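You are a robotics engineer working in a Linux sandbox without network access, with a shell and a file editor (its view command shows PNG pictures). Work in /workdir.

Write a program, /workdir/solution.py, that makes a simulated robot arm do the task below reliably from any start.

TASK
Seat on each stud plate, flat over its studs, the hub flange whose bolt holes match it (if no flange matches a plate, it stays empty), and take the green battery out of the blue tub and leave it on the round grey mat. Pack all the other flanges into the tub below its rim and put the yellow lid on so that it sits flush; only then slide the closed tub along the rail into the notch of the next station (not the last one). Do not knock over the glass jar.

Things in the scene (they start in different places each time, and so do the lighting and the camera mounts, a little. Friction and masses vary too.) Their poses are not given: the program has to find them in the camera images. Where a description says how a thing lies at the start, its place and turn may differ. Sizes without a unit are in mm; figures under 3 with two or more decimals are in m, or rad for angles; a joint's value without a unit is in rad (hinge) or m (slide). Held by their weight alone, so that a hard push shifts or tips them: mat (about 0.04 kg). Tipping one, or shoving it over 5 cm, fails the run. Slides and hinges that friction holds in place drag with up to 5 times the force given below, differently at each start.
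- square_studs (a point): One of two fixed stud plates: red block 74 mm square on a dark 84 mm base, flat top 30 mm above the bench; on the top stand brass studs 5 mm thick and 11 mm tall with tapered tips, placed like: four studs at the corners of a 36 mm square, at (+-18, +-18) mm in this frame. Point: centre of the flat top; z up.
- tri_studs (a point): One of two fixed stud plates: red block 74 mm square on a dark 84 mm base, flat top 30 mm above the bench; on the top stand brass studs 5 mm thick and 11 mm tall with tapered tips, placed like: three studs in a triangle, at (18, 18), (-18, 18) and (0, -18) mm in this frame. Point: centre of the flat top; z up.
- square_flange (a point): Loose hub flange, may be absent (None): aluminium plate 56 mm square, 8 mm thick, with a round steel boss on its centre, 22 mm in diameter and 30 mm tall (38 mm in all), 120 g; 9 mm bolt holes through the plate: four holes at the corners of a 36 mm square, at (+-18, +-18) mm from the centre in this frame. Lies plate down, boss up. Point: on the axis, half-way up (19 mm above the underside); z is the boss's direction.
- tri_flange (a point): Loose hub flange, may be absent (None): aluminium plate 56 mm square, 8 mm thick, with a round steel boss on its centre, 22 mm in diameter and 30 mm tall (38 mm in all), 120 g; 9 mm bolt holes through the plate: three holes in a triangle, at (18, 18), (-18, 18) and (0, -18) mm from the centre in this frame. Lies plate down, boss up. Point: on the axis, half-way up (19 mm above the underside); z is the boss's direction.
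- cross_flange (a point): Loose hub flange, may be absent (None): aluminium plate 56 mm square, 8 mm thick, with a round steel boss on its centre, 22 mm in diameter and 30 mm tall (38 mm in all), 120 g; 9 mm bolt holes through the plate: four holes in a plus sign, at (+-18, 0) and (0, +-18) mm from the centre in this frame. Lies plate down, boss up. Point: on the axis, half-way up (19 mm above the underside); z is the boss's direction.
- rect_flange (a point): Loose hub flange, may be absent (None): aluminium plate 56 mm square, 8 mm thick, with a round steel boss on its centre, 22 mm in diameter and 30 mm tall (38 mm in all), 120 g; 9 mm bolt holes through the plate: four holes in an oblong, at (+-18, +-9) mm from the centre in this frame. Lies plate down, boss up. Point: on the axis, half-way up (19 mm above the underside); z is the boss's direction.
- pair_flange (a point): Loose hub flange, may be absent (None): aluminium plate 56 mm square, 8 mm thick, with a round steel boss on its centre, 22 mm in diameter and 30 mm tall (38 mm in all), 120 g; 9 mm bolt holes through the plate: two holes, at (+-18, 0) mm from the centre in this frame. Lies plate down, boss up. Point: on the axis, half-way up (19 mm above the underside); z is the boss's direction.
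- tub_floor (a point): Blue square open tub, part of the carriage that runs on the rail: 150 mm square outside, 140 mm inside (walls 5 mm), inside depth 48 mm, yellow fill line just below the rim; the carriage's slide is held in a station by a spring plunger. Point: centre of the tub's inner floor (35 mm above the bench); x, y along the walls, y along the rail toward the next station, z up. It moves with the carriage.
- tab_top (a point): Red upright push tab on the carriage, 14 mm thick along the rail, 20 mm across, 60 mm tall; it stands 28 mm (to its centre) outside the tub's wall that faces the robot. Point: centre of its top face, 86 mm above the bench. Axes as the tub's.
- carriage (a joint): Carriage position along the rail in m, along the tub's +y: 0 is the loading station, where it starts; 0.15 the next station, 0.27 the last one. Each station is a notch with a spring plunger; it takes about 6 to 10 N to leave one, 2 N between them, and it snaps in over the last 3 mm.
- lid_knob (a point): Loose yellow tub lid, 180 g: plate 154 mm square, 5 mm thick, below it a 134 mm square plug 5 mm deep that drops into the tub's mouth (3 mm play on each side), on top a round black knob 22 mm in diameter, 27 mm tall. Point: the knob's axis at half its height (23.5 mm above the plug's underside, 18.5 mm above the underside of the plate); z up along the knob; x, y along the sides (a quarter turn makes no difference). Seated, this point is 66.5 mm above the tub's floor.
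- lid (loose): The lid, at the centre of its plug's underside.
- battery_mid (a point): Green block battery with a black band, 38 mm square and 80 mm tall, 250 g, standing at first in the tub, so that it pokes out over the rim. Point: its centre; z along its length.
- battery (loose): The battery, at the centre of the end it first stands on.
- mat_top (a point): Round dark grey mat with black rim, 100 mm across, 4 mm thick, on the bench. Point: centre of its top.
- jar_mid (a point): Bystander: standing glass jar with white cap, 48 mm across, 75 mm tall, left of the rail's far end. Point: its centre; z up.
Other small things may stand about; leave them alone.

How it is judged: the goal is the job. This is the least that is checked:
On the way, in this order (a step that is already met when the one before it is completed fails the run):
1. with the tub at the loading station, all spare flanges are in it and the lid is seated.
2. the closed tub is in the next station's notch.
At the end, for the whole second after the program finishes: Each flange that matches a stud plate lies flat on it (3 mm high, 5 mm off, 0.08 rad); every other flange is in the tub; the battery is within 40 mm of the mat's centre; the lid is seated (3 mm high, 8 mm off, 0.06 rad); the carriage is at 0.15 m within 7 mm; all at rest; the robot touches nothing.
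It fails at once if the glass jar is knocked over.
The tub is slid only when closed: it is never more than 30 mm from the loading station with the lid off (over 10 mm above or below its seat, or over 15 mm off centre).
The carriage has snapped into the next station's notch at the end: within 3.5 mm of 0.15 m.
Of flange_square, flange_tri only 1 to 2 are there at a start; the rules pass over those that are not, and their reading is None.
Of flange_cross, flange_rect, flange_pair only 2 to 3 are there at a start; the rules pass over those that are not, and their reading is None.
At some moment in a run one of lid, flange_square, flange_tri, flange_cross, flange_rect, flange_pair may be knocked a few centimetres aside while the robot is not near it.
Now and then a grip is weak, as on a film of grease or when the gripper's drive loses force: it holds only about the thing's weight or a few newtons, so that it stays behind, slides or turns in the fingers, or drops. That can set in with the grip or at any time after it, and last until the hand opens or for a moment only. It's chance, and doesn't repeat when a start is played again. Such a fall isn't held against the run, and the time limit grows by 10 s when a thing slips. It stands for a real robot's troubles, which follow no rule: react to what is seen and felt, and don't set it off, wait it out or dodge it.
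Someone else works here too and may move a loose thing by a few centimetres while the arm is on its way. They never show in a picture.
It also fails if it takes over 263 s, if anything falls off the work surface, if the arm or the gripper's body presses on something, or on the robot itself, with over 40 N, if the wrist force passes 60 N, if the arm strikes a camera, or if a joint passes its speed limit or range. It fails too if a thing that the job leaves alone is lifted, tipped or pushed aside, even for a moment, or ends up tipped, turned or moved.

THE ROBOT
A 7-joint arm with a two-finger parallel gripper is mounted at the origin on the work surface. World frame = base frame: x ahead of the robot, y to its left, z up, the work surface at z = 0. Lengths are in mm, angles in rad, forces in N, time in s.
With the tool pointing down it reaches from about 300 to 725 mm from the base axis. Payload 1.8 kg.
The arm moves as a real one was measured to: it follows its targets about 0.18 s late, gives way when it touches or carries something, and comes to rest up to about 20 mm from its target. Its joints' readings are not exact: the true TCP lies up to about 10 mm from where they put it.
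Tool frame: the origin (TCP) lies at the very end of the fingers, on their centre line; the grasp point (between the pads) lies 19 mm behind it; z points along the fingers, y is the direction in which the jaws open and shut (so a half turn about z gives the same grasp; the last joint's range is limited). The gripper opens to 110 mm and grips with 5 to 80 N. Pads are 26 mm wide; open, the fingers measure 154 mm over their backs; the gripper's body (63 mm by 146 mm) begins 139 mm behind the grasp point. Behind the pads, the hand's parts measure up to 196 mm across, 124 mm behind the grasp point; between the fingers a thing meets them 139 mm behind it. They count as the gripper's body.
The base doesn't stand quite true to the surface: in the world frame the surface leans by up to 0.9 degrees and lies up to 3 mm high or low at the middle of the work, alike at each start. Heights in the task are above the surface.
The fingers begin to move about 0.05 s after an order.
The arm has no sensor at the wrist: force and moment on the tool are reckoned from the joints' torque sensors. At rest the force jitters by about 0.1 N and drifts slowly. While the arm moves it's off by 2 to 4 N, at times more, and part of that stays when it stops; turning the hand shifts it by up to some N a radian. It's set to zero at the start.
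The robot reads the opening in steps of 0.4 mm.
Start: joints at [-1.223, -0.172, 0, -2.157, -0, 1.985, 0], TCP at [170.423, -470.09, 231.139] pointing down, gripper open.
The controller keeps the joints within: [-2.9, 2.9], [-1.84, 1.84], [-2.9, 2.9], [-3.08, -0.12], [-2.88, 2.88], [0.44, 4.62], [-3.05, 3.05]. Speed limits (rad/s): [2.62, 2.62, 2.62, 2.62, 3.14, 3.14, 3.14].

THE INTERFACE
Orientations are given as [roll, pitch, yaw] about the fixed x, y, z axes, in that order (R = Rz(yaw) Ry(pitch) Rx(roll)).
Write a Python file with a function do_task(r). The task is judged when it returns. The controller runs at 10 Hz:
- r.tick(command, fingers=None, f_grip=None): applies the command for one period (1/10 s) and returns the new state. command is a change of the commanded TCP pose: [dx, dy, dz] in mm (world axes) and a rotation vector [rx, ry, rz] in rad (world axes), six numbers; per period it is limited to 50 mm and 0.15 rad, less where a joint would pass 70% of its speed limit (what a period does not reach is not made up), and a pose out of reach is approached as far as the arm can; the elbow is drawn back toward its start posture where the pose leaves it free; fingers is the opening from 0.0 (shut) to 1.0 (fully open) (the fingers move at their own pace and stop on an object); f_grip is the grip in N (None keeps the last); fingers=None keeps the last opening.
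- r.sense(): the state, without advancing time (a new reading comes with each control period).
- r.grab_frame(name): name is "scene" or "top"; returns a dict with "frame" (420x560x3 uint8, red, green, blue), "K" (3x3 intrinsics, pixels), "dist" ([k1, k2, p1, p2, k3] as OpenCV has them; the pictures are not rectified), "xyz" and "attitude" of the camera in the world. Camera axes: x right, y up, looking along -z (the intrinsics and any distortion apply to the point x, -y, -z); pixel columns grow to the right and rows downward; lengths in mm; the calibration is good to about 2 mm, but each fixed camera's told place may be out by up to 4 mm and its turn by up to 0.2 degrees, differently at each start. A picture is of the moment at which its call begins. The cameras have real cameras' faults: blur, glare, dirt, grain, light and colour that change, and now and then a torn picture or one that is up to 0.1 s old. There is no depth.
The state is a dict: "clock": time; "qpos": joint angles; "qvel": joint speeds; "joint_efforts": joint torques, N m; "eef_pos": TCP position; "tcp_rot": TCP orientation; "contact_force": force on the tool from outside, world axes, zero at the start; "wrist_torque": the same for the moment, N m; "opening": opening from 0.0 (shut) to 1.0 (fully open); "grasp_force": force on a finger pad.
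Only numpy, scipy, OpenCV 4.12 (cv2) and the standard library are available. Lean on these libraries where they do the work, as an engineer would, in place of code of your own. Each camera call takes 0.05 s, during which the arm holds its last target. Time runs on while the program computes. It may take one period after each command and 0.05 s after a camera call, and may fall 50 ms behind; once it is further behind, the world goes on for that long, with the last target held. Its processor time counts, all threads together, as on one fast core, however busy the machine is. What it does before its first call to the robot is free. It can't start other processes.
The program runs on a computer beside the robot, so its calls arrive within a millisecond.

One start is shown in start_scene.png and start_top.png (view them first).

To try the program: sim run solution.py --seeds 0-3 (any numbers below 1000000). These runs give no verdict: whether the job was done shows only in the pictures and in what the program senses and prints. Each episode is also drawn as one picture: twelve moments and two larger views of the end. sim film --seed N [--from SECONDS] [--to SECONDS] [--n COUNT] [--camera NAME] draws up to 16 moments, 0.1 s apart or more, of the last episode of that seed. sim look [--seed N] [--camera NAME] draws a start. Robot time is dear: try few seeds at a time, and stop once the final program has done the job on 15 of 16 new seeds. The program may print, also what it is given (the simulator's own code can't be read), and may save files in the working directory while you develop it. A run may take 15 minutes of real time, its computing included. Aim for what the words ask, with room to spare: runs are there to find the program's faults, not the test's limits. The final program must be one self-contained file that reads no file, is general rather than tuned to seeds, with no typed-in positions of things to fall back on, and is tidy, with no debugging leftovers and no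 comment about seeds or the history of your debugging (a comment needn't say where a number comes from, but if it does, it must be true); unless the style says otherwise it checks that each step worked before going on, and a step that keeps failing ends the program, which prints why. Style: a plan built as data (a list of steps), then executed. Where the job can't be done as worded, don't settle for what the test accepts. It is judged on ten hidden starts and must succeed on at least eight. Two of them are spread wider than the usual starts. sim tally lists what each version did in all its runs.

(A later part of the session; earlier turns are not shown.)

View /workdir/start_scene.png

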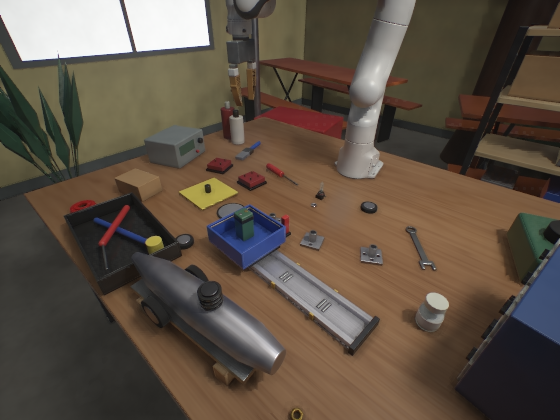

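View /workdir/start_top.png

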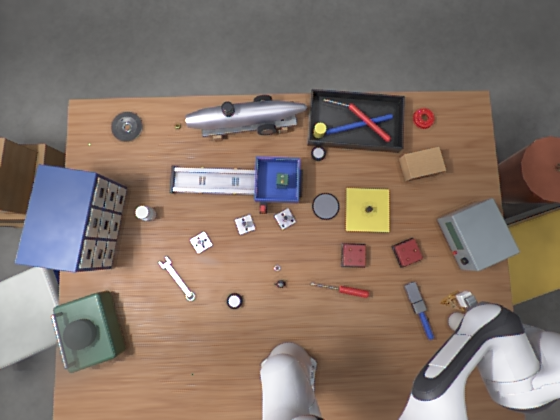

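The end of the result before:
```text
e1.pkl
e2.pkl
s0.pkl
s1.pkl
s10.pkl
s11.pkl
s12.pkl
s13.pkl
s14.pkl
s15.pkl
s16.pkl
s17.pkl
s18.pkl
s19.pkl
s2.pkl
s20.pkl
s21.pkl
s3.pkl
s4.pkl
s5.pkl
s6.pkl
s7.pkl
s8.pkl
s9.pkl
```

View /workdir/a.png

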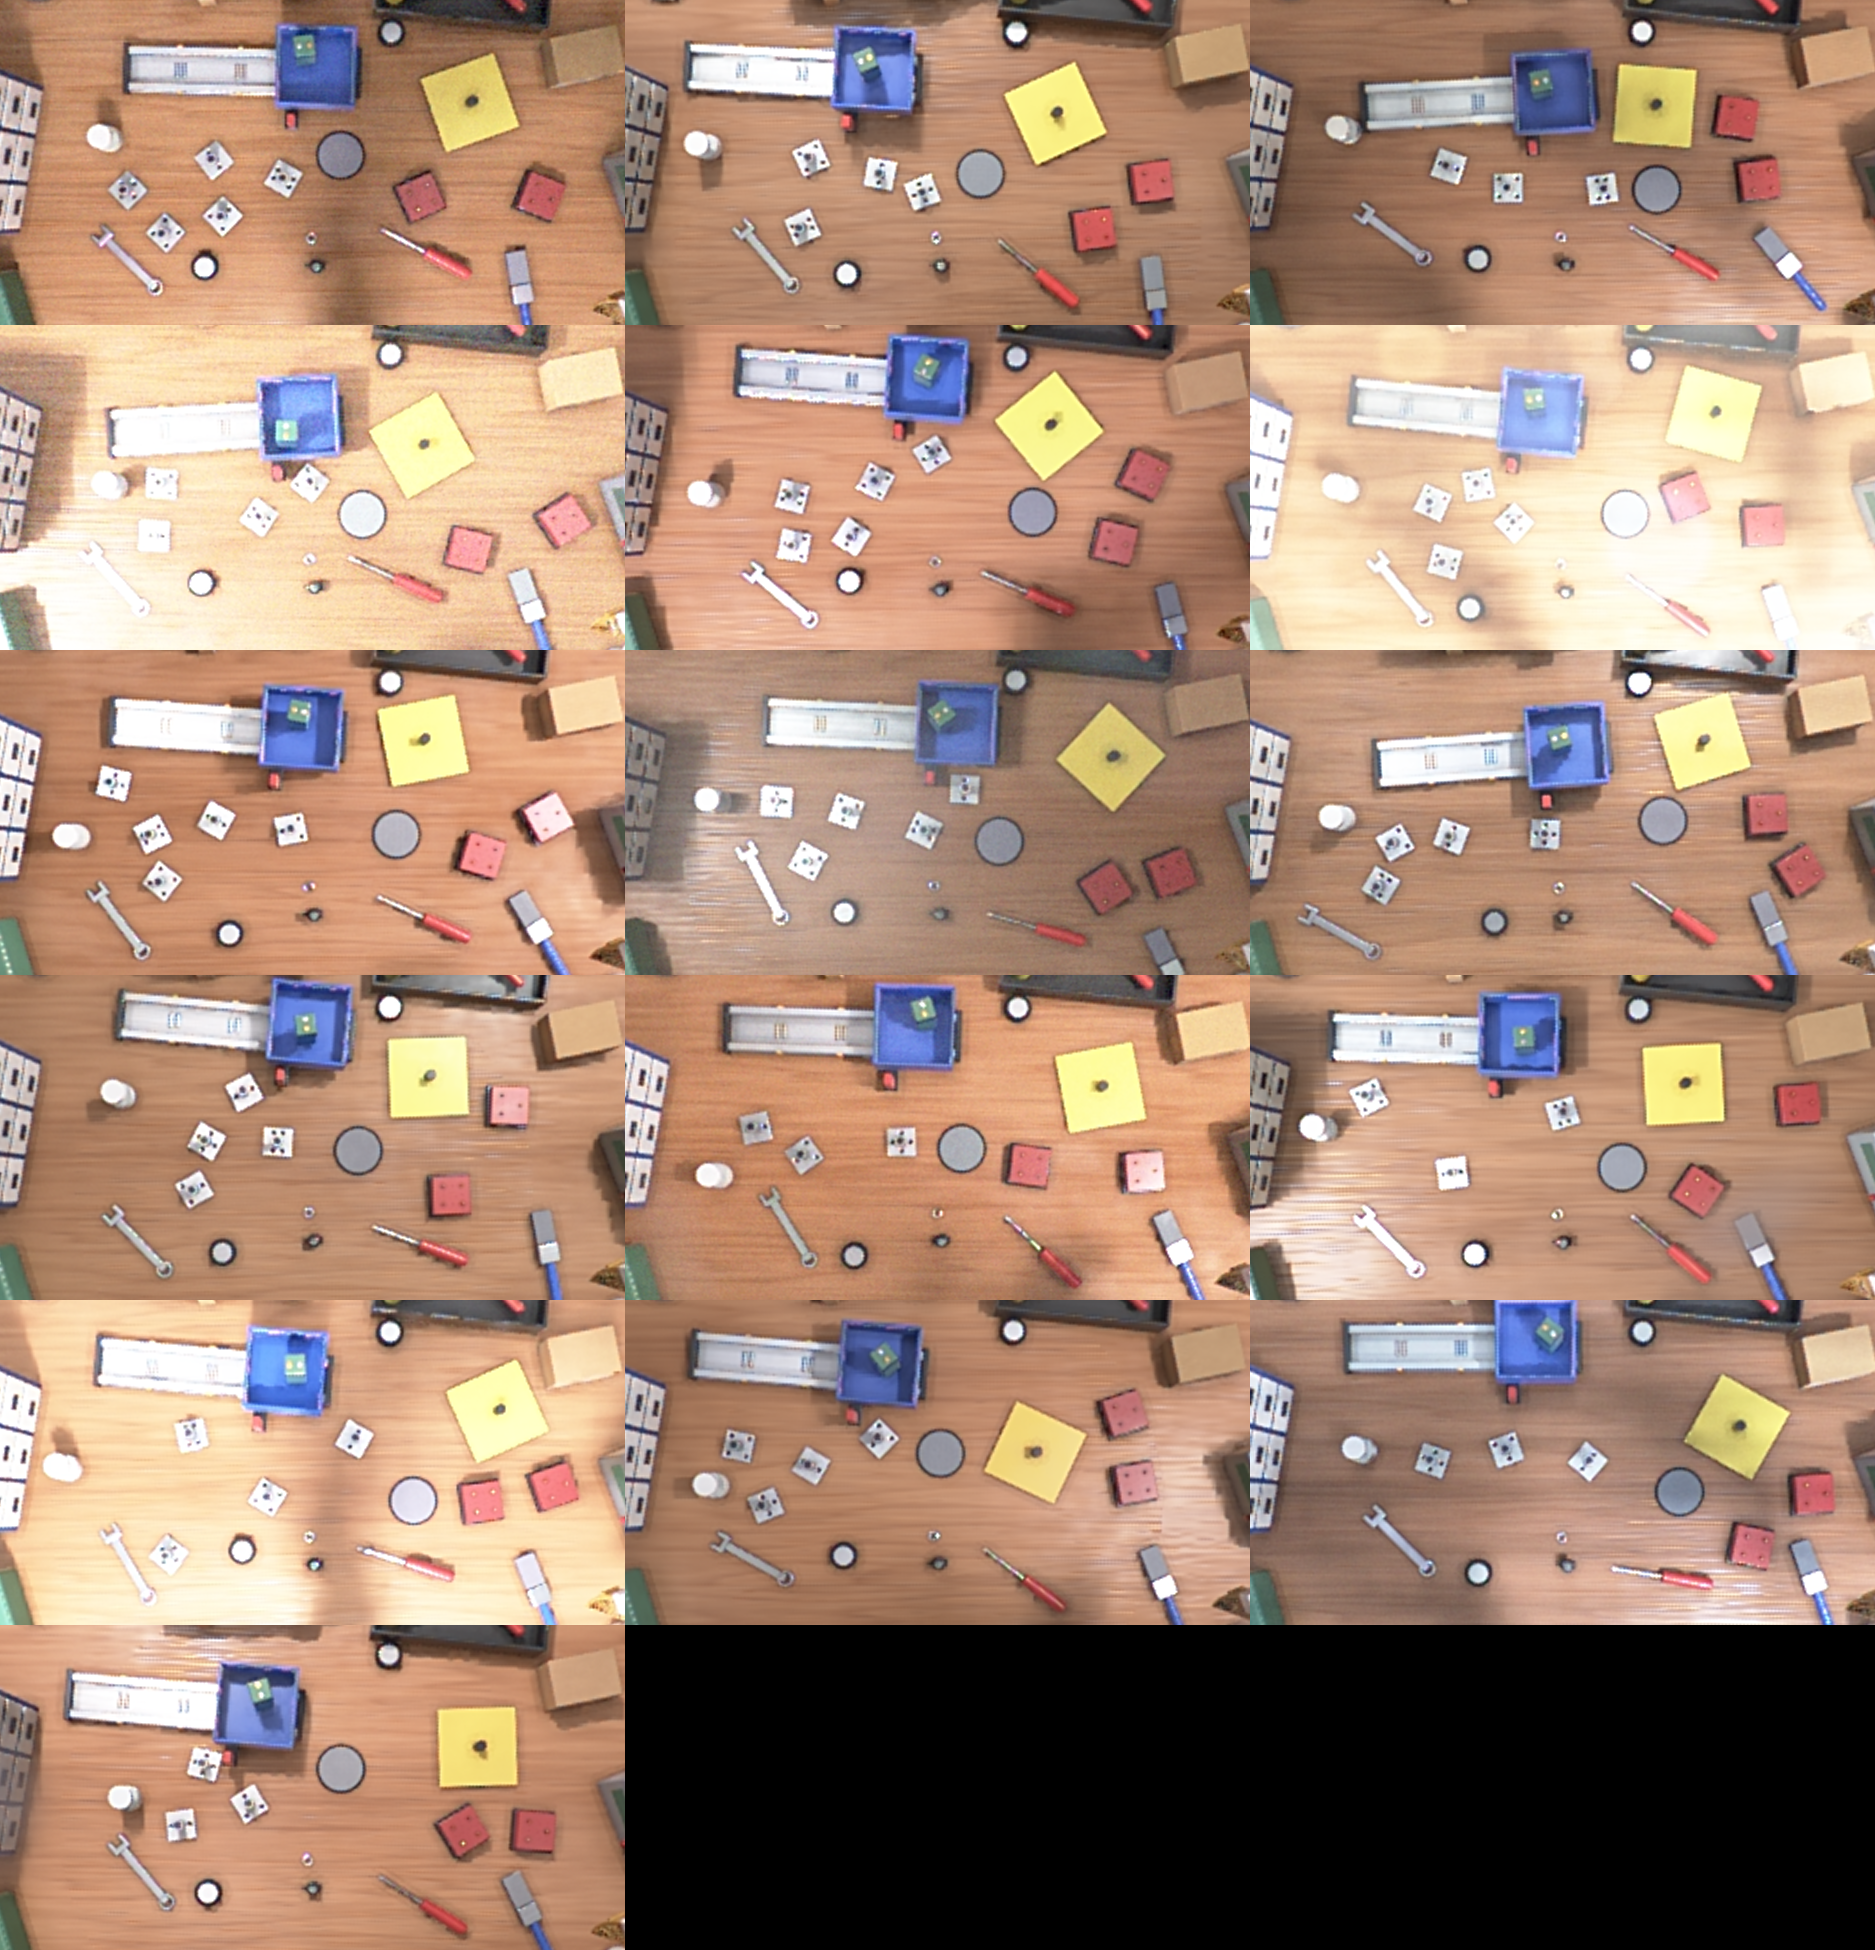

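```bash
cd /workdir; python3 - <<'E'
s=open('src/a_vision.py').read()
def rep(a,b):
    global s
    assert s.count(a)==1,a
    s=s.replace(a,b)
def between(a,b,new):
    global s
    i=s.index(a);j=s.index(b,i);s=s[:i]+new+s[j:]
rep("import least_squares","import least_squares, linear_sum_assignment")
between("def plate_shape","def tub_shape",'''def studs_shape(studs):
    """The studs alone, each with colours of its own, since some glint and others do not."""
    faces = []
    for i, (x, y) in enumerate(studs):
        faces += prism(disc(5, x, y, 6), PLATE_TOP, PLATE_TOP + STUD_HEIGHT - 1, i, 0, 1)
    return Shape(faces)


''')
between("PLATES = {","TUB = tub",'''BLANK_FLANGE = flange_shape([])
STUDS = {kind: studs_shape(PATTERNS[kind]) for kind in ("square", "tri")}
STUD_FIELD = Shape([(level(oblong(58, 58), PLATE_TOP + 2), "plate", 0)])
PLATE = Shape(prism(oblong(84, 84), 0, 8, "base", 0, 1)
              + prism(oblong(74, 74), 8, PLATE_TOP, "plate", 1))
''')
rep('View = namedtuple("View", "camera image")','''# backdrop, if given, is a picture of what lies behind the thing that is fitted.
View = namedtuple("View", "camera image backdrop", defaults=[None])''')
rep("        self.sectors = np.maximum(0, 1 - np.abs(off) / pitch)\n","""        self.background = np.maximum(0, 1 - np.abs(off) / pitch)
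        if view.backdrop is not None:
            behind = view.backdrop[window].reshape(-1, 3)[self.used] / 255
            self.background = np.hstack([self.background, behind])
""")
rep("""        crop = view.image[self.corner[1]:end[1], self.corner[0]:end[0]]
        self.colours = crop.""","""        window = np.s_[self.corner[1]:end[1], self.corner[0]:end[0]]
        self.colours = view.image[window].""")
s=s.replace("self.sectors","self.background")
rep("""    patches = patches_of(thing, views, covers, margin=1)
""","""    patches = patches_of(thing, views, covers, margin=0)
""")
between("    grey = ramp(np.abs","class Map",'''    # Grey and dark are judged against the bench nearby, whose look changes with the glare.
    around = cv2.medianBlur(image, 51).astype(np.float32) + 8
    if colour == "dark":
        return ramp((r + g + b) / around.sum(2), 0.95, 0.6)
    tint = np.abs(r - b) / np.maximum(r, b)
    usual = np.abs(around[..., 0] - around[..., 2]) / around.max(2)
    grey = ramp(tint / np.maximum(usual, 0.2), 0.8, 0.3)
    lightness = b / around[..., 2]
    return grey * (ramp(lightness, 1.0, 1.25) if colour == "white" else ramp(g, 50, 90))


''')
open('src/a_vision.py','w').write(s)
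E
cat > src/b_world.py <<'E'


# ---------------------------------------------------------------- the things on the bench

def locate(shape, views, colour, z, outline, count=1, area=None, base=0.0, period=QUARTER):
    """Rough poses of things that show the given colour and outline at height z."""
    area = area or Map()
    weights = (1.0, 0.5)[:len(views)]
    score = sum(w * area.colour(v, z, colour) for w, v in zip(weights, views)) / sum(weights)
    return [Thing(shape, at_height(pos, base), rot)
            for _, pos, rot in area.search(score, outline, period, count, least=0.15)]


def locate_mat(views, area=None):
    """The mat, by its black rim."""
    area = area or Map()
    rings = [area.stamp(disc(d, corners=48), 43) for d in (78, 90, 102, 114)]
    rim, beside = rings[2] - rings[1], rings[3] - rings[2] + rings[1] - rings[0]
    score = sum(area.colour(view, MAT_TOP, "dark") for view in views)
    response = cv2.filter2D(score, -1, rim / rim.sum() - beside / beside.sum())
    return Thing(MAT, at_height(area.xy.reshape(-1, 2)[response.argmax()], 0))


def adjust_cameras(views, things):
    """Correct both cameras so that they agree on things that lie on a level bench.

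    Returns the shift and turn that lead from the robot's base frame to the bench frame.
    """
    points, pixels = [], []
    for thing, height, covers in things:
        first = fit(thing, views[:1], covers=covers)
        second = fit(first, views[1:], covers=covers, rounds=14)
        if min(first.match, second.match) > 0.4 and abs(wrap(first.yaw - second.yaw)) < 0.06:
            marks = [t.point((0, 0, height)) for t in (first, second)]
            points.append(marks[0])
            pixels.append([v.camera.project(m) for v, m in zip(views, marks)])
    if len(points) < 2:
        raise StepFailed("too few things are seen by both cameras")
    points, pixels = np.array(points), np.array(pixels)
    spread = np.r_[[1e-3, 1e-3, 4, 0.009, 0.009, 1e-6], ([2.5] * 3 + [0.002] * 3) * 2]

    def cameras(x):
        base, *own = (x[:18] * spread).reshape(3, 6)
        return [replace(v.camera, pos=turn(base[3:]) @ (v.camera.pos + e[:3]) + base[:3],
                        rot=turn(base[3:]) @ turn(e[3:]) @ v.camera.rot)
                for v, e in zip(views, own)]

    def residuals(x):
        moved = points + level(x[18:].reshape(-1, 2), 0)
        errors = np.ravel([c.project(moved) - pixels[:, i] for i, c in enumerate(cameras(x))])
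        return np.r_[x[:18], np.arcsinh(errors / 0.4) * 2]

    x = least_squares(residuals, np.zeros(18 + 2 * len(points)), ftol=1e-4).x
    DEBUG('bundle', x[:18] * spread, residuals(x)[18:] * .2)
    for view, camera in zip(views, cameras(x)):
        view.camera.pos, view.camera.rot = camera.pos, camera.rot
    return x[:6] * spread[:6]
E
cat > t2.py <<'E'
from t1 import *
def DEBUG(*a): pass
exec(open('src/b_world.py').read())
import sys
def load(s):
    d=pickle.load(open(f'd/s{s}.pkl','rb'))
    return [View(Camera.told(d[c][0]),np.median([f['frame'] for f in d[c][:5]],0).astype(np.uint8)) for c in('top','scene')]
if __name__=='__main__':
  T=[]
  for s in range(22):
    V=load(s);t0=time.time()
    tub=locate(TUB,V[:1],'blue',75,oblong(152,152))[0];tub.rot=about_z(wrap(tub.yaw,QUARTER))
    bat=fit(locate(BATTERY,V,'green',112,oblong(38,38),area=Map(tub.pos,(100,100)),base=35)[0],V[:1])
    tub=fit(tub,V[:1],covers=[bat])
    lid=locate(LID,V,'yellow',10,oblong(154,154))[0];pl=locate(PLATE,V,'red',30,oblong(74,74),2)
    base=adjust_cameras(V,[(tub,70,[bat]),(bat,60,[]),(lid,10,[tub,bat])]+[(p,25,[tub,bat]) for p in pl])
    bat=fit(bat,V);tub=fit(tub,V,covers=[bat]);cov=[tub,bat]
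    pl=[fit(p,V,covers=cov) for p in pl]
    mat=fit(locate_mat(V),V,SHIFT,cov)
    tab=fit(Thing(TAB,tub.point((-103,50,0)),tub.rot),V,SHIFT,cov)
    print(s,'base',base[2],base[3:5]*1e3,'mat',mat.pos,round(mat.match,2),'tab',tub.local(tab.pos),round(tab.match,2))
    cov.append(tab)
    for p in pl:
        print('    pl',p.pos,[(g.kind,round(float(e),2)) for e,g in pattern_scores(replace(p,shape=STUD_FIELD),STUDS,V,cov)[:3]])
    M=Map();c=[]
    j=M.search(np.minimum(*[M.colour(v,75,'white') for v in V])+.3*M.colour(V[1],75,'white'),disc(44),0,2,0.05)
    print('    jar',[(round(a,2),p) for a,p,_ in j])
    g=[M.colour(v,8,'grey') for v in V]
    for k,sc in enumerate(g):
        for st,p,R in M.search(sc,oblong(56,56),count=14,least=.3):
            if 270<np.hypot(*p[:2])<760 and all(apart(p,q[1])>20 for q in c): c.append((st,p,R,k))
    for st,p,R,k in c:
        f=fit(Thing(BLANK_FLANGE,p,R),V,covers=cov,rounds=5);ps=pattern_scores(f,FLANGES,V,cov);f=fit(ps[0][1],V,covers=cov,rounds=2)
        if ps[0][0]>.15: print('    fl',k,round(st,2),f.pos[:2],round(f.match,2),len(patches_of(f,V,cov)),[(g.kind,round(float(e),2)) for e,g in ps[:2]])
    print('   ',len(c),time.time()-t0)
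E
OMP_NUM_THREADS=1 python3 t2.py
```

```text
0 base -1.9308455018495123 [-6.07  5.62] mat [ 546.73 -100.9     0.  ] 0.87 tab [-102.6   45.2    0. ] 0.69
    pl [ 436.54 -244.44    0.  ] [('square', 1.16), ('tri', 0.64), ('tri', 0.58)]
    pl [ 448.71 -389.57    0.  ] [('tri', 1.04), ('square', 0.68), ('tri', 0.39)]
    jar [(1.15, array([554., 456.,   0.])), (0.65, array([725., 420.,   0.]))]
    fl 0 0.8 [414.07  82.95] 0.74 2 [('rect', 1.0), ('tri', 0.04)]
    fl 0 0.79 [331.95 260.05] 0.77 2 [('square', 0.99), ('tri', 0.32)]
    fl 0 0.74 [344.62 358.92] 0.77 2 [('pair', 0.54), ('cross', 0.31)]
    fl 0 0.65 [ 200.3  -616.92] 0.43 2 [('rect', 0.17), ('pair', 0.08)]
    fl 0 0.61 [ 285.44 -421.85] 0.52 2 [('rect', 0.33), ('pair', 0.16)]
    fl 0 0.58 [293.23 150.43] 0.55 2 [('cross', 0.16), ('square', 0.15)]
    fl 1 0.49 [ 227.28 -461.89] 0.2 2 [('rect', 0.15), ('pair', 0.12)]
    fl 1 0.47 [702.85 188.9 ] 0.49 2 [('tri', 0.23), ('tri', 0.07)]
    18 2.0150234699249268
1 base -0.1731621901080052 [-10.08  -1.93] mat [417.07 -76.55   0.  ] 0.94 tab [-101.16   45.07    0.  ] 0.47
    pl [ 362.42 -226.64    0.  ] [('square', 2.06), ('tri', 1.11), ('tri', 0.97)]
    pl [ 365.6  -377.17    0.  ] [('tri', 1.8), ('square', 1.45), ('tri', 0.97)]
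    jar [(1.13, array([518., 357.,   0.])), (0.79, array([506.,   9.,   0.]))]
    fl 0 0.81 [440.56 273.57] 0.61 2 [('cross', 0.57), ('pair', 0.32)]
    fl 0 0.75 [480.61 446.44] 0.64 2 [('square', 1.12), ('tri', 0.63)]
    fl 0 0.75 [447.03 149.96] 0.63 2 [('tri', 0.4), ('cross', 0.08)]
    fl 0 0.72 [530.25  19.91] 0.75 2 [('rect', 1.45), ('pair', 0.14)]
    fl 0 0.55 [ 263.71 -399.26] 0.52 2 [('rect', 0.24), ('pair', 0.09)]
    fl 0 0.48 [ 214.5  -406.35] 0.29 2 [('rect', 0.17), ('pair', 0.11)]
    fl 1 0.66 [635.98 -27.47] 0.02 1 [('pair', 0.18), ('cross', 0.07)]
    fl 1 0.49 [492.51 350.08] 0.17 2 [('pair', 0.22), ('rect', 0.14)]
    16 1.8247029781341553
2 base -2.4507597513066073 [-11.41  -4.61] mat [ 519.31 -112.3     0.  ] 0.94 tab [-102.62   46.02    0.  ] 0.59
    pl [ 385.05 -402.31    0.  ] [('square', 0.87), ('tri', 0.22), ('tri', 0.22)]
    pl [ 438.24 -269.97    0.  ] [('tri', 1.0), ('square', 0.58), ('tri', 0.18)]
    jar [(1.1, array([530., 399.,   0.])), (0.68, array([692., 351.,   0.]))]
    fl 0 0.83 [425.39  -0.69] 0.68 2 [('cross', 0.42), ('pair', 0.41)]
    fl 0 0.82 [285.81 354.43] 0.58 2 [('tri', 0.44), ('square', 0.1)]
    fl 0 0.8 [437.25 172.42] 0.59 2 [('square', 0.61), ('tri', 0.2)]
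    fl 0 0.8 [372.04 286.46] 0.59 2 [('cross', 0.64), ('pair', 0.26)]
    fl 0 0.58 [ 256.56 -358.09] 0.58 2 [('rect', 0.23), ('pair', 0.07)]
    fl 1 0.67 [ 134.59 -573.68] 0.6 2 [('tri', 0.19), ('pair', 0.11)]
    16 1.9056761264801025
3 base -0.31494475942342215 [-1.11 -1.61] mat [431.79  25.68   0.  ] 0.96 tab [-102.68   45.6     0.  ] 0.63
    pl [ 356.25 -254.85    0.  ] [('tri', 1.01), ('square', 0.79), ('tri', 0.37)]
    pl [ 419.14 -425.75    0.  ] [('square', 2.41), ('tri', 1.07), ('tri', 1.01)]
    jar [(1.1, array([428., 531.,   0.])), (0.73, array([530., 381.,   0.]))]
    fl 0 0.81 [544.26 -34.74] 0.9 1 [('cross', 1.13), ('pair', 0.61)]
    fl 0 0.8 [355.06 267.7 ] 0.73 2 [('square', 1.12), ('tri', 0.3)]
    fl 0 0.75 [461.54 211.59] 0.73 2 [('rect', 1.55), ('rect', 0.07)]
    fl 0 0.72 [464.76 360.82] 0.81 2 [('pair', 1.48), ('cross', 0.45)]
    fl 0 0.65 [535.87 420.59] 0.78 2 [('tri', 1.01), ('pair', 0.23)]
    fl 0 0.55 [ 234.62 -382.52] 0.25 2 [('rect', 0.25), ('pair', 0.15)]
    fl 0 0.47 [700.79 151.45] 0.44 2 [('rect', 0.34), ('tri', 0.06)]
    fl 1 0.54 [353.52 538.82] 0.52 2 [('pair', 0.21), ('cross', 0.13)]
    17 1.990499496459961
4 base -0.251197090587413 [-7.18  0.83] mat [ 468.81 -161.37    0.  ] 0.91 tab [-102.71   44.99    0.  ] 0.77
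    pl [ 304.34 -297.46    0.  ] [('square', 3.59), ('tri', 1.21), ('tri', 1.21)]
    pl [ 425.65 -384.11    0.  ] [('tri', 1.54), ('square', 0.85), ('tri', 0.35)]
    jar [(1.09, array([416., 429.,   0.])), (0.77, array([326., 246.,   0.]))]
    fl 0 0.85 [336.49 264.56] 0.81 2 [('pair', 0.74), ('cross', 0.31)]
    fl 0 0.82 [531.69 367.4 ] 0.83 2 [('square', 1.63), ('tri', 0.83)]
    fl 0 0.81 [400.29 184.62] 0.83 2 [('rect', 1.57), ('rect', 0.05)]
    fl 0 0.8 [437.52 318.83] 0.81 2 [('cross', 1.5), ('pair', 0.69)]
    fl 0 0.8 [460.28  71.92] 0.86 2 [('tri', 1.63), ('pair', 0.23)]
    fl 0 0.66 [ 199.37 -618.33] 0.43 2 [('rect', 0.22), ('pair', 0.12)]
    fl 0 0.58 [ 227.66 -387.23] 0.53 2 [('rect', 0.39), ('pair', 0.3)]
    fl 0 0.55 [ 183.32 -417.33] 0.35 2 [('rect', 0.16), ('rect', 0.09)]
    fl 0 0.53 [637.88 224.39] 0.37 2 [('rect', 0.19), ('pair', 0.14)]
    fl 0 0.47 [ 322.97 -658.3 ] -0.18 2 [('pair', 0.39), ('tri', 0.31)]
    16 1.8376421928405762
5 base -1.0304202863886642 [-0.36 -3.38] mat [439.06 -38.43   0.  ] 0.74 tab [-102.17   45.59    0.  ] 0.64
    pl [ 379.91 -220.42    0.  ] [('square', 1.6), ('tri', 0.81), ('tri', 0.78)]
    pl [ 388.69 -380.02    0.  ] [('tri', 1.49), ('square', 1.03), ('tri', 0.45)]
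    jar [(1.15, array([437., 516.,   0.])), (0.66, array([191., 624.,   0.]))]
    fl 0 0.67 [249.06 169.38] 0.54 2 [('cross', 0.17), ('square', 0.14)]
    fl 0 0.56 [488.51 180.09] 0.66 2 [('square', 1.09), ('tri', 0.36)]
    fl 0 0.56 [ 222.53 -411.07] 0.37 2 [('rect', 0.19), ('rect', 0.13)]
    fl 0 0.48 [369.22 250.31] 0.72 2 [('rect', 1.21), ('pair', 0.1)]
    fl 0 0.42 [140.   659.09] 0.14 2 [('tri', 0.16), ('pair', 0.15)]
    fl 0 0.42 [413.29 403.55] 0.74 2 [('pair', 0.38), ('cross', 0.19)]
    fl 0 0.38 [613.52 108.08] 0.44 2 [('rect', 0.18), ('tri', 0.04)]
    fl 0 0.36 [ 140.44 -643.12] 0.44 2 [('tri', 0.25), ('tri', 0.09)]
    fl 0 0.36 [582.94 256.51] 0.6 2 [('pair', 0.17), ('rect', 0.1)]
    fl 1 0.65 [ 269.61 -404.11] 0.48 2 [('rect', 0.23), ('pair', 0.08)]
    21 1.9685800075531006
6 base 0.6098638967243575 [-3.16  0.18] mat [491.59 -30.98   0.  ] 0.72 tab [-102.39   45.4     0.  ] 0.57
    pl [ 408.11 -188.68    0.  ] [('square', 1.98), ('tri', 1.19), ('tri', 1.03)]
    pl [ 410.53 -426.11    0.  ] [('tri', 1.61), ('square', 0.95), ('tri', 0.31)]
    jar [(0.93, array([521., 429.,   0.])), (0.66, array([674., 348.,   0.]))]
    fl 0 0.84 [482.18 223.79] 0.78 2 [('pair', 0.7), ('tri', 0.15)]
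    fl 0 0.82 [420.81 396.17] 0.71 2 [('cross', 0.9), ('pair', 0.55)]
    fl 0 0.81 [337.14 321.67] 0.73 2 [('square', 0.8), ('tri', 0.48)]
    fl 0 0.81 [445.26  84.6 ] 0.8 2 [('rect', 1.34), ('square', 0.05)]
    fl 0 0.8 [370.62 206.84] 0.76 2 [('tri', 0.7), ('square', 0.14)]
    fl 0 0.6 [ 272.31 -381.87] 0.56 2 [('rect', 0.22), ('pair', 0.11)]
    fl 0 0.54 [ 218.77 -391.05] 0.39 2 [('rect', 0.32), ('tri', 0.19)]
    fl 0 0.5 [642.32 132.06] 0.27 2 [('rect', 0.25), ('rect', 0.07)]
    17 1.7440588474273682
7 base -1.9964802794002927 [-3.24 -3.07] mat [453.06 -59.18   0.  ] 0.95 tab [-102.61   45.67    0.  ] 0.78
    pl [ 341.56 -281.84    0.  ] [('square', 2.45), ('tri', 1.28), ('tri', 1.11)]
    pl [ 436.08 -396.88    0.  ] [('tri', 2.6), ('square', 1.68), ('tri', 0.9)]
    jar [(1.11, array([506., 483.,   0.])), (0.61, array([ 140., -588.,    0.]))]
    fl 0 0.8 [347.64 298.41] 0.73 2 [('rect', 0.95), ('square', 0.05)]
    fl 0 0.79 [415.91  57.7 ] 0.59 2 [('cross', 1.39), ('pair', 0.47)]
    fl 0 0.78 [484.95 280.15] 0.65 2 [('square', 0.79), ('tri', 0.3)]
    fl 0 0.77 [452.54 142.43] 0.78 2 [('pair', 0.75), ('cross', 0.29)]
    fl 0 0.6 [ 259.22 -404.74] 0.54 2 [('rect', 0.27), ('pair', 0.13)]
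    fl 0 0.55 [ 210.67 -409.3 ] 0.32 2 [('rect', 0.24), ('pair', 0.1)]
    fl 0 0.53 [252.23 207.66] 0.59 2 [('cross', 0.15), ('square', 0.13)]
    fl 1 0.69 [ 137.56 -575.76] 0.59 2 [('tri', 0.24), ('rect', 0.11)]
    16 1.8044042587280273
8 base -0.1453187013881205 [-4.14 -0.81] mat [ 421.86 -163.15    0.  ] 0.89 tab [-102.21   50.66    0.  ] 0.57
    pl [ 565.12 -318.38    0.  ] [('tri', 2.96), ('square', 2.45), ('tri', 1.45)]
    pl [ 441.29 -362.32    0.  ] [('square', 2.48), ('tri', 1.51), ('tri', 1.36)]
    jar [(1.09, array([539., 453.,   0.])), (0.59, array([611., 378.,   0.]))]
    fl 0 0.81 [427.52 136.67] 0.76 2 [('square', 0.98), ('tri', 0.4)]
    fl 0 0.77 [423.29 -53.68] 0.8 2 [('rect', 1.25), ('pair', 0.02)]
    fl 0 0.73 [469.82 254.95] 0.84 2 [('pair', 0.89), ('cross', 0.42)]
    fl 0 0.59 [617.38 153.07] 0.51 2 [('rect', 0.24), ('pair', 0.09)]
    fl 0 0.58 [ 311.1 -391.6] 0.42 2 [('rect', 0.16), ('pair', 0.06)]
    fl 0 0.5 [284.64 194.38] 0.51 2 [('cross', 0.15), ('square', 0.12)]
    fl 0 0.44 [569.91 383.37] 0.59 2 [('rect', 0.28), ('pair', 0.18)]
    fl 1 0.58 [474.39 446.56] 0.31 2 [('pair', 0.25), ('rect', 0.12)]
    16 1.7374210357666016
9 base -1.4067895448012824 [-6.27  1.23] mat [419.24 -70.67   0.  ] 0.92 tab [-99.45  49.15   0.  ] 0.61
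    pl [ 349.83 -280.01    0.  ] [('square', 1.65), ('tri', 0.8), ('tri', 0.71)]
    pl [ 407.62 -468.48    0.  ] [('tri', 1.79), ('square', 1.33), ('tri', 0.74)]
    jar [(1.12, array([476., 420.,   0.])), (0.66, array([482.,  21.,   0.]))]
    fl 0 0.85 [414.61 134.94] 0.63 2 [('rect', 0.65), ('pair', 0.02)]
    fl 0 0.84 [482.47  34.83] 0.85 1 [('tri', 0.7), ('square', 0.12)]
    fl 0 0.79 [480.39 328.07] 0.62 2 [('square', 0.36), ('tri', 0.19)]
    fl 0 0.64 [377.53 341.96] 0.68 2 [('pair', 0.22), ('cross', 0.18)]
    fl 0 0.6 [ 236.09 -412.39] 0.34 2 [('rect', 0.18), ('pair', 0.12)]
    fl 1 0.55 [401.7  410.35] 0.48 2 [('rect', 0.24), ('cross', 0.17)]
    fl 1 0.5 [460.89 422.23] 0.51 2 [('rect', 0.16), ('pair', 0.1)]
    19 2.180389165878296
10 base 0.03062693412348442 [-3.44  0.41] mat [ 427.16 -162.91    0.  ] 0.94 tab [-102.71   44.54    0.  ] 0.62
    pl [ 501.24 -381.68    0.  ] [('square', 1.2), ('tri', 0.4), ('tri', 0.38)]
    pl [ 367.58 -322.21    0.  ] [('tri', 1.97), ('square', 1.61), ('tri', 0.91)]
    jar [(1.2, array([461., 477.,   0.])), (0.72, array([ 140., -543.,    0.]))]
    fl 0 0.83 [458.22 319.46] 0.68 2 [('rect', 0.92), ('tri', 0.04)]
    fl 0 0.8 [541.75  39.31] 0.84 1 [('cross', 1.02), ('pair', 0.39)]
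    fl 0 0.78 [378.16 200.34] 0.8 2 [('pair', 1.13), ('cross', 0.5)]
    fl 0 0.77 [360.72 315.22] 0.72 2 [('tri', 0.63), ('cross', 0.17)]
    fl 0 0.76 [488.12 152.06] 0.69 2 [('square', 0.68), ('tri', 0.22)]
    fl 0 0.6 [ 254.68 -431.99] 0.59 2 [('rect', 0.25), ('tri', 0.09)]
    fl 0 0.56 [288.76 202.96] 0.52 2 [('cross', 0.15), ('square', 0.14)]
    fl 0 0.55 [665.08 164.68] 0.42 2 [('pair', 0.5), ('cross', 0.19)]
    fl 1 0.59 [618.56 -32.67] -1.29 1 [('pair', 0.17), ('tri', 0.12)]
    fl 1 0.55 [386.18 479.55] 0.35 2 [('pair', 0.25), ('cross', 0.15)]
    fl 1 0.49 [431.82 476.99] -0.08 2 [('pair', 0.23), ('rect', 0.16)]
    fl 1 0.46 [695.27 136.47] 0.56 1 [('tri', 0.3), ('tri', 0.13)]
    17 1.8104593753814697
11 base -0.6472381837163874 [-5.94 -2.37] mat [ 423.92 -100.45    0.  ] 0.84 tab [-101.56   44.02    0.  ] 0.66
    pl [ 402.65 -370.94    0.  ] [('tri', 2.01), ('square', 1.81), ('tri', 1.42)]
    pl [ 457.89 -219.18    0.  ] [('square', 2.4), ('tri', 1.75), ('tri', 1.58)]
    jar [(1.09, array([476., 456.,   0.])), (0.85, array([320., 240.,   0.]))]
    fl 0 0.81 [408.03 123.98] 0.7 2 [('cross', 0.78), ('pair', 0.36)]
    fl 0 0.8 [482.3  194.59] 0.82 2 [('square', 1.13), ('tri', 0.51)]
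    fl 0 0.79 [446.53 286.38] 0.81 2 [('tri', 0.96), ('pair', 0.19)]
    fl 0 0.79 [328.85 261.86] 0.76 2 [('rect', 0.76), ('pair', 0.04)]
    fl 0 0.58 [ 732.64 -132.24] 0.56 2 [('cross', 0.19), ('square', 0.18)]
    fl 0 0.47 [603.69 186.25] 0.52 2 [('pair', 0.17), ('rect', 0.1)]
    fl 0 0.46 [623.04 420.97] 0.04 2 [('rect', 0.16), ('tri', 0.09)]
    fl 1 0.52 [407.43 449.64] 0.3 2 [('pair', 0.27), ('cross', 0.22)]
    fl 1 0.45 [466.88 452.43] 0.5 2 [('tri', 0.27), ('tri', 0.09)]
    15 1.8501300811767578
12 base -0.6086292532602615 [-8.47 -2.03] mat [ 431.47 -144.09    0.  ] 0.93 tab [-101.95   44.81    0.  ] 0.72
    pl [ 389.07 -310.2     0.  ] [('square', 2.93), ('tri', 1.11), ('tri', 1.02)]
    pl [ 798.49 -358.87    0.  ] [('tri', 1.26), ('tri', 1.25), ('square', 1.24)]
    jar [(1.04, array([431., 492.,   0.])), (0.81, array([425., 339.,   0.]))]
    fl 0 0.82 [337.75 325.82] 0.69 2 [('square', 0.81), ('tri', 0.2)]
    fl 0 0.81 [441.76  67.84] 0.78 2 [('tri', 1.28), ('pair', 0.3)]
    fl 0 0.78 [460.27 217.58] 0.78 2 [('pair', 0.8), ('cross', 0.26)]
    fl 0 0.73 [433.08 345.08] 0.73 2 [('rect', 0.93), ('pair', 0.14)]
    fl 0 0.72 [535.72 422.78] 0.86 2 [('cross', 1.57), ('pair', 0.65)]
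    fl 0 0.49 [ 463.02 -461.92] 0.66 2 [('rect', 0.15), ('rect', 0.14)]
    fl 1 0.54 [361.18 494.37] 0.46 2 [('rect', 0.16), ('cross', 0.1)]
    15 1.7037937641143799
13 base -2.4627739272936533 [-9.72  0.66] mat [416.6  -96.31   0.  ] 0.95 tab [-102.93   46.54    0.  ] 0.72
    pl [ 324.69 -305.65    0.  ] [('tri', 1.18), ('square', 0.69), ('tri', 0.31)]
    pl [ 354.89 -433.57    0.  ] [('square', 2.21), ('tri', 1.04), ('tri', 0.95)]
    jar [(1.02, array([497., 459.,   0.])), (0.68, array([668., 321.,   0.]))]
    fl 0 0.76 [519.62 -26.16] 0.81 1 [('pair', 0.37), ('cross', 0.34)]
    fl 0 0.67 [476.07 208.13] 0.61 2 [('tri', 0.58), ('tri', 0.13)]
    fl 0 0.64 [439.71  54.97] 0.68 2 [('rect', 1.03), ('rect', 0.06)]
    fl 0 0.64 [375.6  285.27] 0.61 2 [('square', 0.74), ('tri', 0.37)]
    fl 0 0.62 [ 211.47 -413.35] 0.53 2 [('rect', 0.21), ('pair', 0.1)]
    fl 0 0.56 [497.04 347.8 ] 0.69 2 [('cross', 0.69), ('pair', 0.5)]
    fl 1 0.58 [ 134.3  -573.64] 0.52 2 [('tri', 0.22), ('tri', 0.17)]
    fl 1 0.56 [430.32 459.06] 0.37 2 [('pair', 0.17), ('rect', 0.13)]
    19 2.024793863296509
14 base 1.9204795195660964 [-8.21  5.58] mat [ 460.19 -177.33    0.  ] 0.91 tab [-102.12   43.53    0.  ] 0.81
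    pl [ 359.77 -443.87    0.  ] [('square', 1.05), ('tri', 0.75), ('tri', 0.46)]
    pl [ 472.41 -378.96    0.  ] [('tri', 1.43), ('square', 1.14), ('tri', 0.68)]
    jar [(1.09, array([464., 462.,   0.])), (0.59, array([599., 351.,   0.]))]
    fl 0 0.77 [429.59 247.26] 0.81 2 [('pair', 1.38), ('cross', 0.67)]
    fl 0 0.75 [433.86  59.78] 0.67 2 [('cross', 0.96), ('pair', 0.36)]
    fl 0 0.73 [416.42 359.01] 0.77 2 [('tri', 1.44), ('square', 0.33)]
    fl 0 0.72 [331.2  387.71] 0.69 2 [('rect', 0.99), ('tri', 0.04)]
    fl 0 0.59 [ 286.37 -385.88] 0.43 2 [('rect', 0.18), ('pair', 0.07)]
    fl 0 0.56 [ 244.07 -403.01] 0.42 2 [('rect', 0.16), ('pair', 0.04)]
    fl 1 0.59 [393.27 457.87] 0.49 2 [('rect', 0.15), ('cross', 0.08)]
    14 1.9846999645233154
15 base 0.21076012717264403 [-10.21   1.81] mat [449.85 -67.21   0.  ] 0.93 tab [-101.49   44.48    0.  ] 0.75
    pl [ 360.72 -247.36    0.  ] [('square', 2.74), ('tri', 1.45), ('tri', 1.26)]
    pl [ 536.45 -363.77    0.  ] [('tri', 3.77), ('square', 2.46), ('tri', 1.13)]
    jar [(1.12, array([560., 402.,   0.])), (0.71, array([545., 141.,   0.]))]
    fl 0 0.84 [467.4   94.24] 0.55 2 [('rect', 0.99), ('pair', 0.02)]
    fl 0 0.8 [374.37 260.62] 0.69 2 [('tri', 0.66), ('pair', 0.22)]
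    fl 0 0.78 [469.91 236.14] 0.72 2 [('cross', 1.04), ('pair', 0.47)]
    fl 0 0.76 [566.88 161.4 ] 0.83 2 [('pair', 1.59), ('cross', 0.76)]
    fl 0 0.58 [ 302.32 -437.91] 0.34 2 [('rect', 0.19), ('pair', 0.17)]
    15 1.8699555397033691
16 base 2.7208344830669087 [-9.3  -0.09] mat [453.78 -19.96   0.  ] 0.93 tab [-102.21   45.56    0.  ] 0.62
    pl [ 418.43 -152.81    0.  ] [('square', 2.24), ('tri', 1.05), ('tri', 1.04)]
    pl [ 796.33 -371.63    0.  ] [('square', 1.16), ('tri', 1.12), ('tri', 1.09)]
    jar [(1.04, array([404., 462.,   0.])), (0.56, array([704., 396.,   0.]))]
    fl 0 0.87 [468.27 102.04] 0.72 2 [('cross', 1.12), ('pair', 0.72)]
    fl 0 0.85 [443.27 296.87] 0.67 2 [('tri', 0.43), ('square', 0.18)]
    fl 0 0.84 [497.29 393.3 ] 0.71 2 [('pair', 0.63), ('cross', 0.46)]
    fl 0 0.57 [ 299.27 -434.43] 0.43 2 [('rect', 0.19), ('pair', 0.12)]
    fl 1 0.46 [694.91 160.52] 0.25 2 [('tri', 0.21), ('tri', 0.06)]
    15 2.0364997386932373
17 base 0.22791827725418548 [-3.46 -2.37] mat [418.85 -96.38   0.  ] 0.95 tab [-102.25   45.26    0.  ] 0.67
    pl [ 372.19 -244.45    0.  ] [('square', 2.13), ('tri', 0.95), ('tri', 0.84)]
    pl [ 545.82 -445.35    0.  ] [('tri', 2.47), ('square', 1.57), ('tri', 0.91)]
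    jar [(1.16, array([497., 498.,   0.])), (0.75, array([179., 624.,   0.]))]
    fl 0 0.8 [526.96  23.33] 0.84 2 [('rect', 1.82), ('tri', 0.05)]
    fl 0 0.72 [559.76 409.69] 0.77 2 [('square', 1.2), ('tri', 0.44)]
    fl 0 0.71 [409.09 244.74] 0.84 2 [('pair', 1.31), ('cross', 0.56)]
    fl 0 0.61 [ 246.22 -372.74] 0.35 2 [('rect', 0.2), ('pair', 0.14)]
    fl 0 0.59 [ 292.18 -349.84] 0.55 2 [('rect', 0.16), ('rect', 0.07)]
    fl 0 0.55 [245.06 198.47] 0.49 2 [('cross', 0.19), ('square', 0.16)]
    17 2.007788896560669
18 base 1.6035526465692342 [-5.45  4.13] mat [ 399.45 -175.23    0.  ] 0.89 tab [-101.23   45.02    0.  ] 0.64
    pl [ 398.25 -308.21    0.  ] [('square', 1.38), ('tri', 0.82), ('tri', 0.65)]
    pl [ 428.78 -450.18    0.  ] [('tri', 0.86), ('square', 0.7), ('tri', 0.23)]
    jar [(1.09, array([467., 510.,   0.])), (0.57, array([686., 402.,   0.]))]
    fl 0 0.82 [532.53 268.82] 0.78 2 [('rect', 1.78), ('pair', 0.1)]
    fl 0 0.81 [294.52 314.87] 0.69 2 [('cross', 0.91), ('pair', 0.39)]
    fl 0 0.81 [407.84 117.98] 0.69 2 [('square', 0.69), ('tri', 0.23)]
    fl 0 0.78 [523.25 -56.8 ] 0.9 1 [('pair', 1.12), ('cross', 0.46)]
    fl 1 0.52 [388.27 511.63] 0.44 2 [('cross', 0.2), ('pair', 0.17)]
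    fl 1 0.44 [634.27 172.68] -0.08 2 [('tri', 0.19), ('pair', 0.15)]
    15 1.7299306392669678
19 base 0.23872085800680354 [-0.95  8.89] mat [493.43  20.43   0.  ] 0.87 tab [-102.15   44.83    0.  ] 0.73
    pl [ 570.99 -341.69    0.  ] [('tri', 3.52), ('square', 1.9), ('tri', 1.06)]
    pl [ 433.74 -362.37    0.  ] [('square', 3.83), ('tri', 1.34), ('tri', 1.32)]
    jar [(0.98, array([431., 462.,   0.])), (0.69, array([701., 456.,   0.]))]
    fl 0 0.82 [507.16 421.58] 0.79 2 [('square', 1.57), ('tri', 0.44)]
    fl 0 0.82 [388.43 367.65] 0.79 2 [('cross', 1.31), ('pair', 0.57)]
    fl 0 0.81 [523.09 142.55] 0.74 1 [('tri', 0.58), ('square', 0.19)]
    fl 0 0.79 [467.7  277.56] 0.85 2 [('pair', 1.38), ('cross', 0.41)]
    fl 0 0.57 [ 278.38 -402.21] 0.41 2 [('rect', 0.16), ('tri', 0.15)]
    fl 0 0.56 [650.25 255.78] 0.4 2 [('tri', 0.18), ('pair', 0.14)]
    fl 0 0.55 [ 196.06 -618.29] 0.49 2 [('pair', 0.16), ('rect', 0.1)]
    14 1.6877999305725098
20 base -0.2600902104277961 [-9.09  5.35] mat [ 416.25 -208.93    0.  ] 0.86 tab [-108.68   43.74    0.  ] 0.67
    pl [ 308.18 -346.89    0.  ] [('square', 1.83), ('tri', 1.37), ('tri', 1.12)]
    pl [ 412.88 -468.56    0.  ] [('tri', 2.62), ('square', 2.04), ('tri', 1.49)]
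    jar [(1.08, array([503., 420.,   0.])), (0.59, array([716., 405.,   0.]))]
    fl 0 0.61 [478.21 -24.4 ] 0.8 2 [('cross', 0.97), ('pair', 0.87)]
    fl 0 0.55 [503.06 139.79] 0.77 2 [('tri', 1.06), ('square', 0.32)]
    fl 0 0.54 [478.86 284.95] 0.71 2 [('cross', 0.95), ('pair', 0.44)]
    fl 0 0.41 [359.53 389.93] 0.22 2 [('tri', 0.19), ('tri', 0.11)]
    fl 0 0.39 [ 187.   -639.01] 0.48 2 [('pair', 0.17), ('tri', 0.16)]
    fl 1 0.53 [444.43 416.29] 0.57 2 [('pair', 0.18), ('rect', 0.17)]
    18 2.1734626293182373
21 base -0.19511456077088526 [-0.91  5.26] mat [513.56 -31.69   0.  ] 0.8 tab [-102.66   45.49    0.  ] 0.41
    pl [ 389.6  -272.83    0.  ] [('square', 2.87), ('tri', 1.48), ('tri', 1.33)]
    pl [ 388.53 -413.88    0.  ] [('tri', 2.25), ('square', 1.43), ('tri', 0.91)]
    jar [(1.02, array([452., 387.,   0.])), (0.55, array([665., 456.,   0.]))]
    fl 0 0.82 [522.55 240.75] 0.68 2 [('cross', 0.8), ('pair', 0.34)]
    fl 0 0.82 [402.01 287.04] 0.7 2 [('cross', 0.61), ('pair', 0.4)]
    fl 0 0.81 [442.62 149.89] 0.66 2 [('tri', 0.48), ('pair', 0.18)]
    16 1.9287426471710205
```

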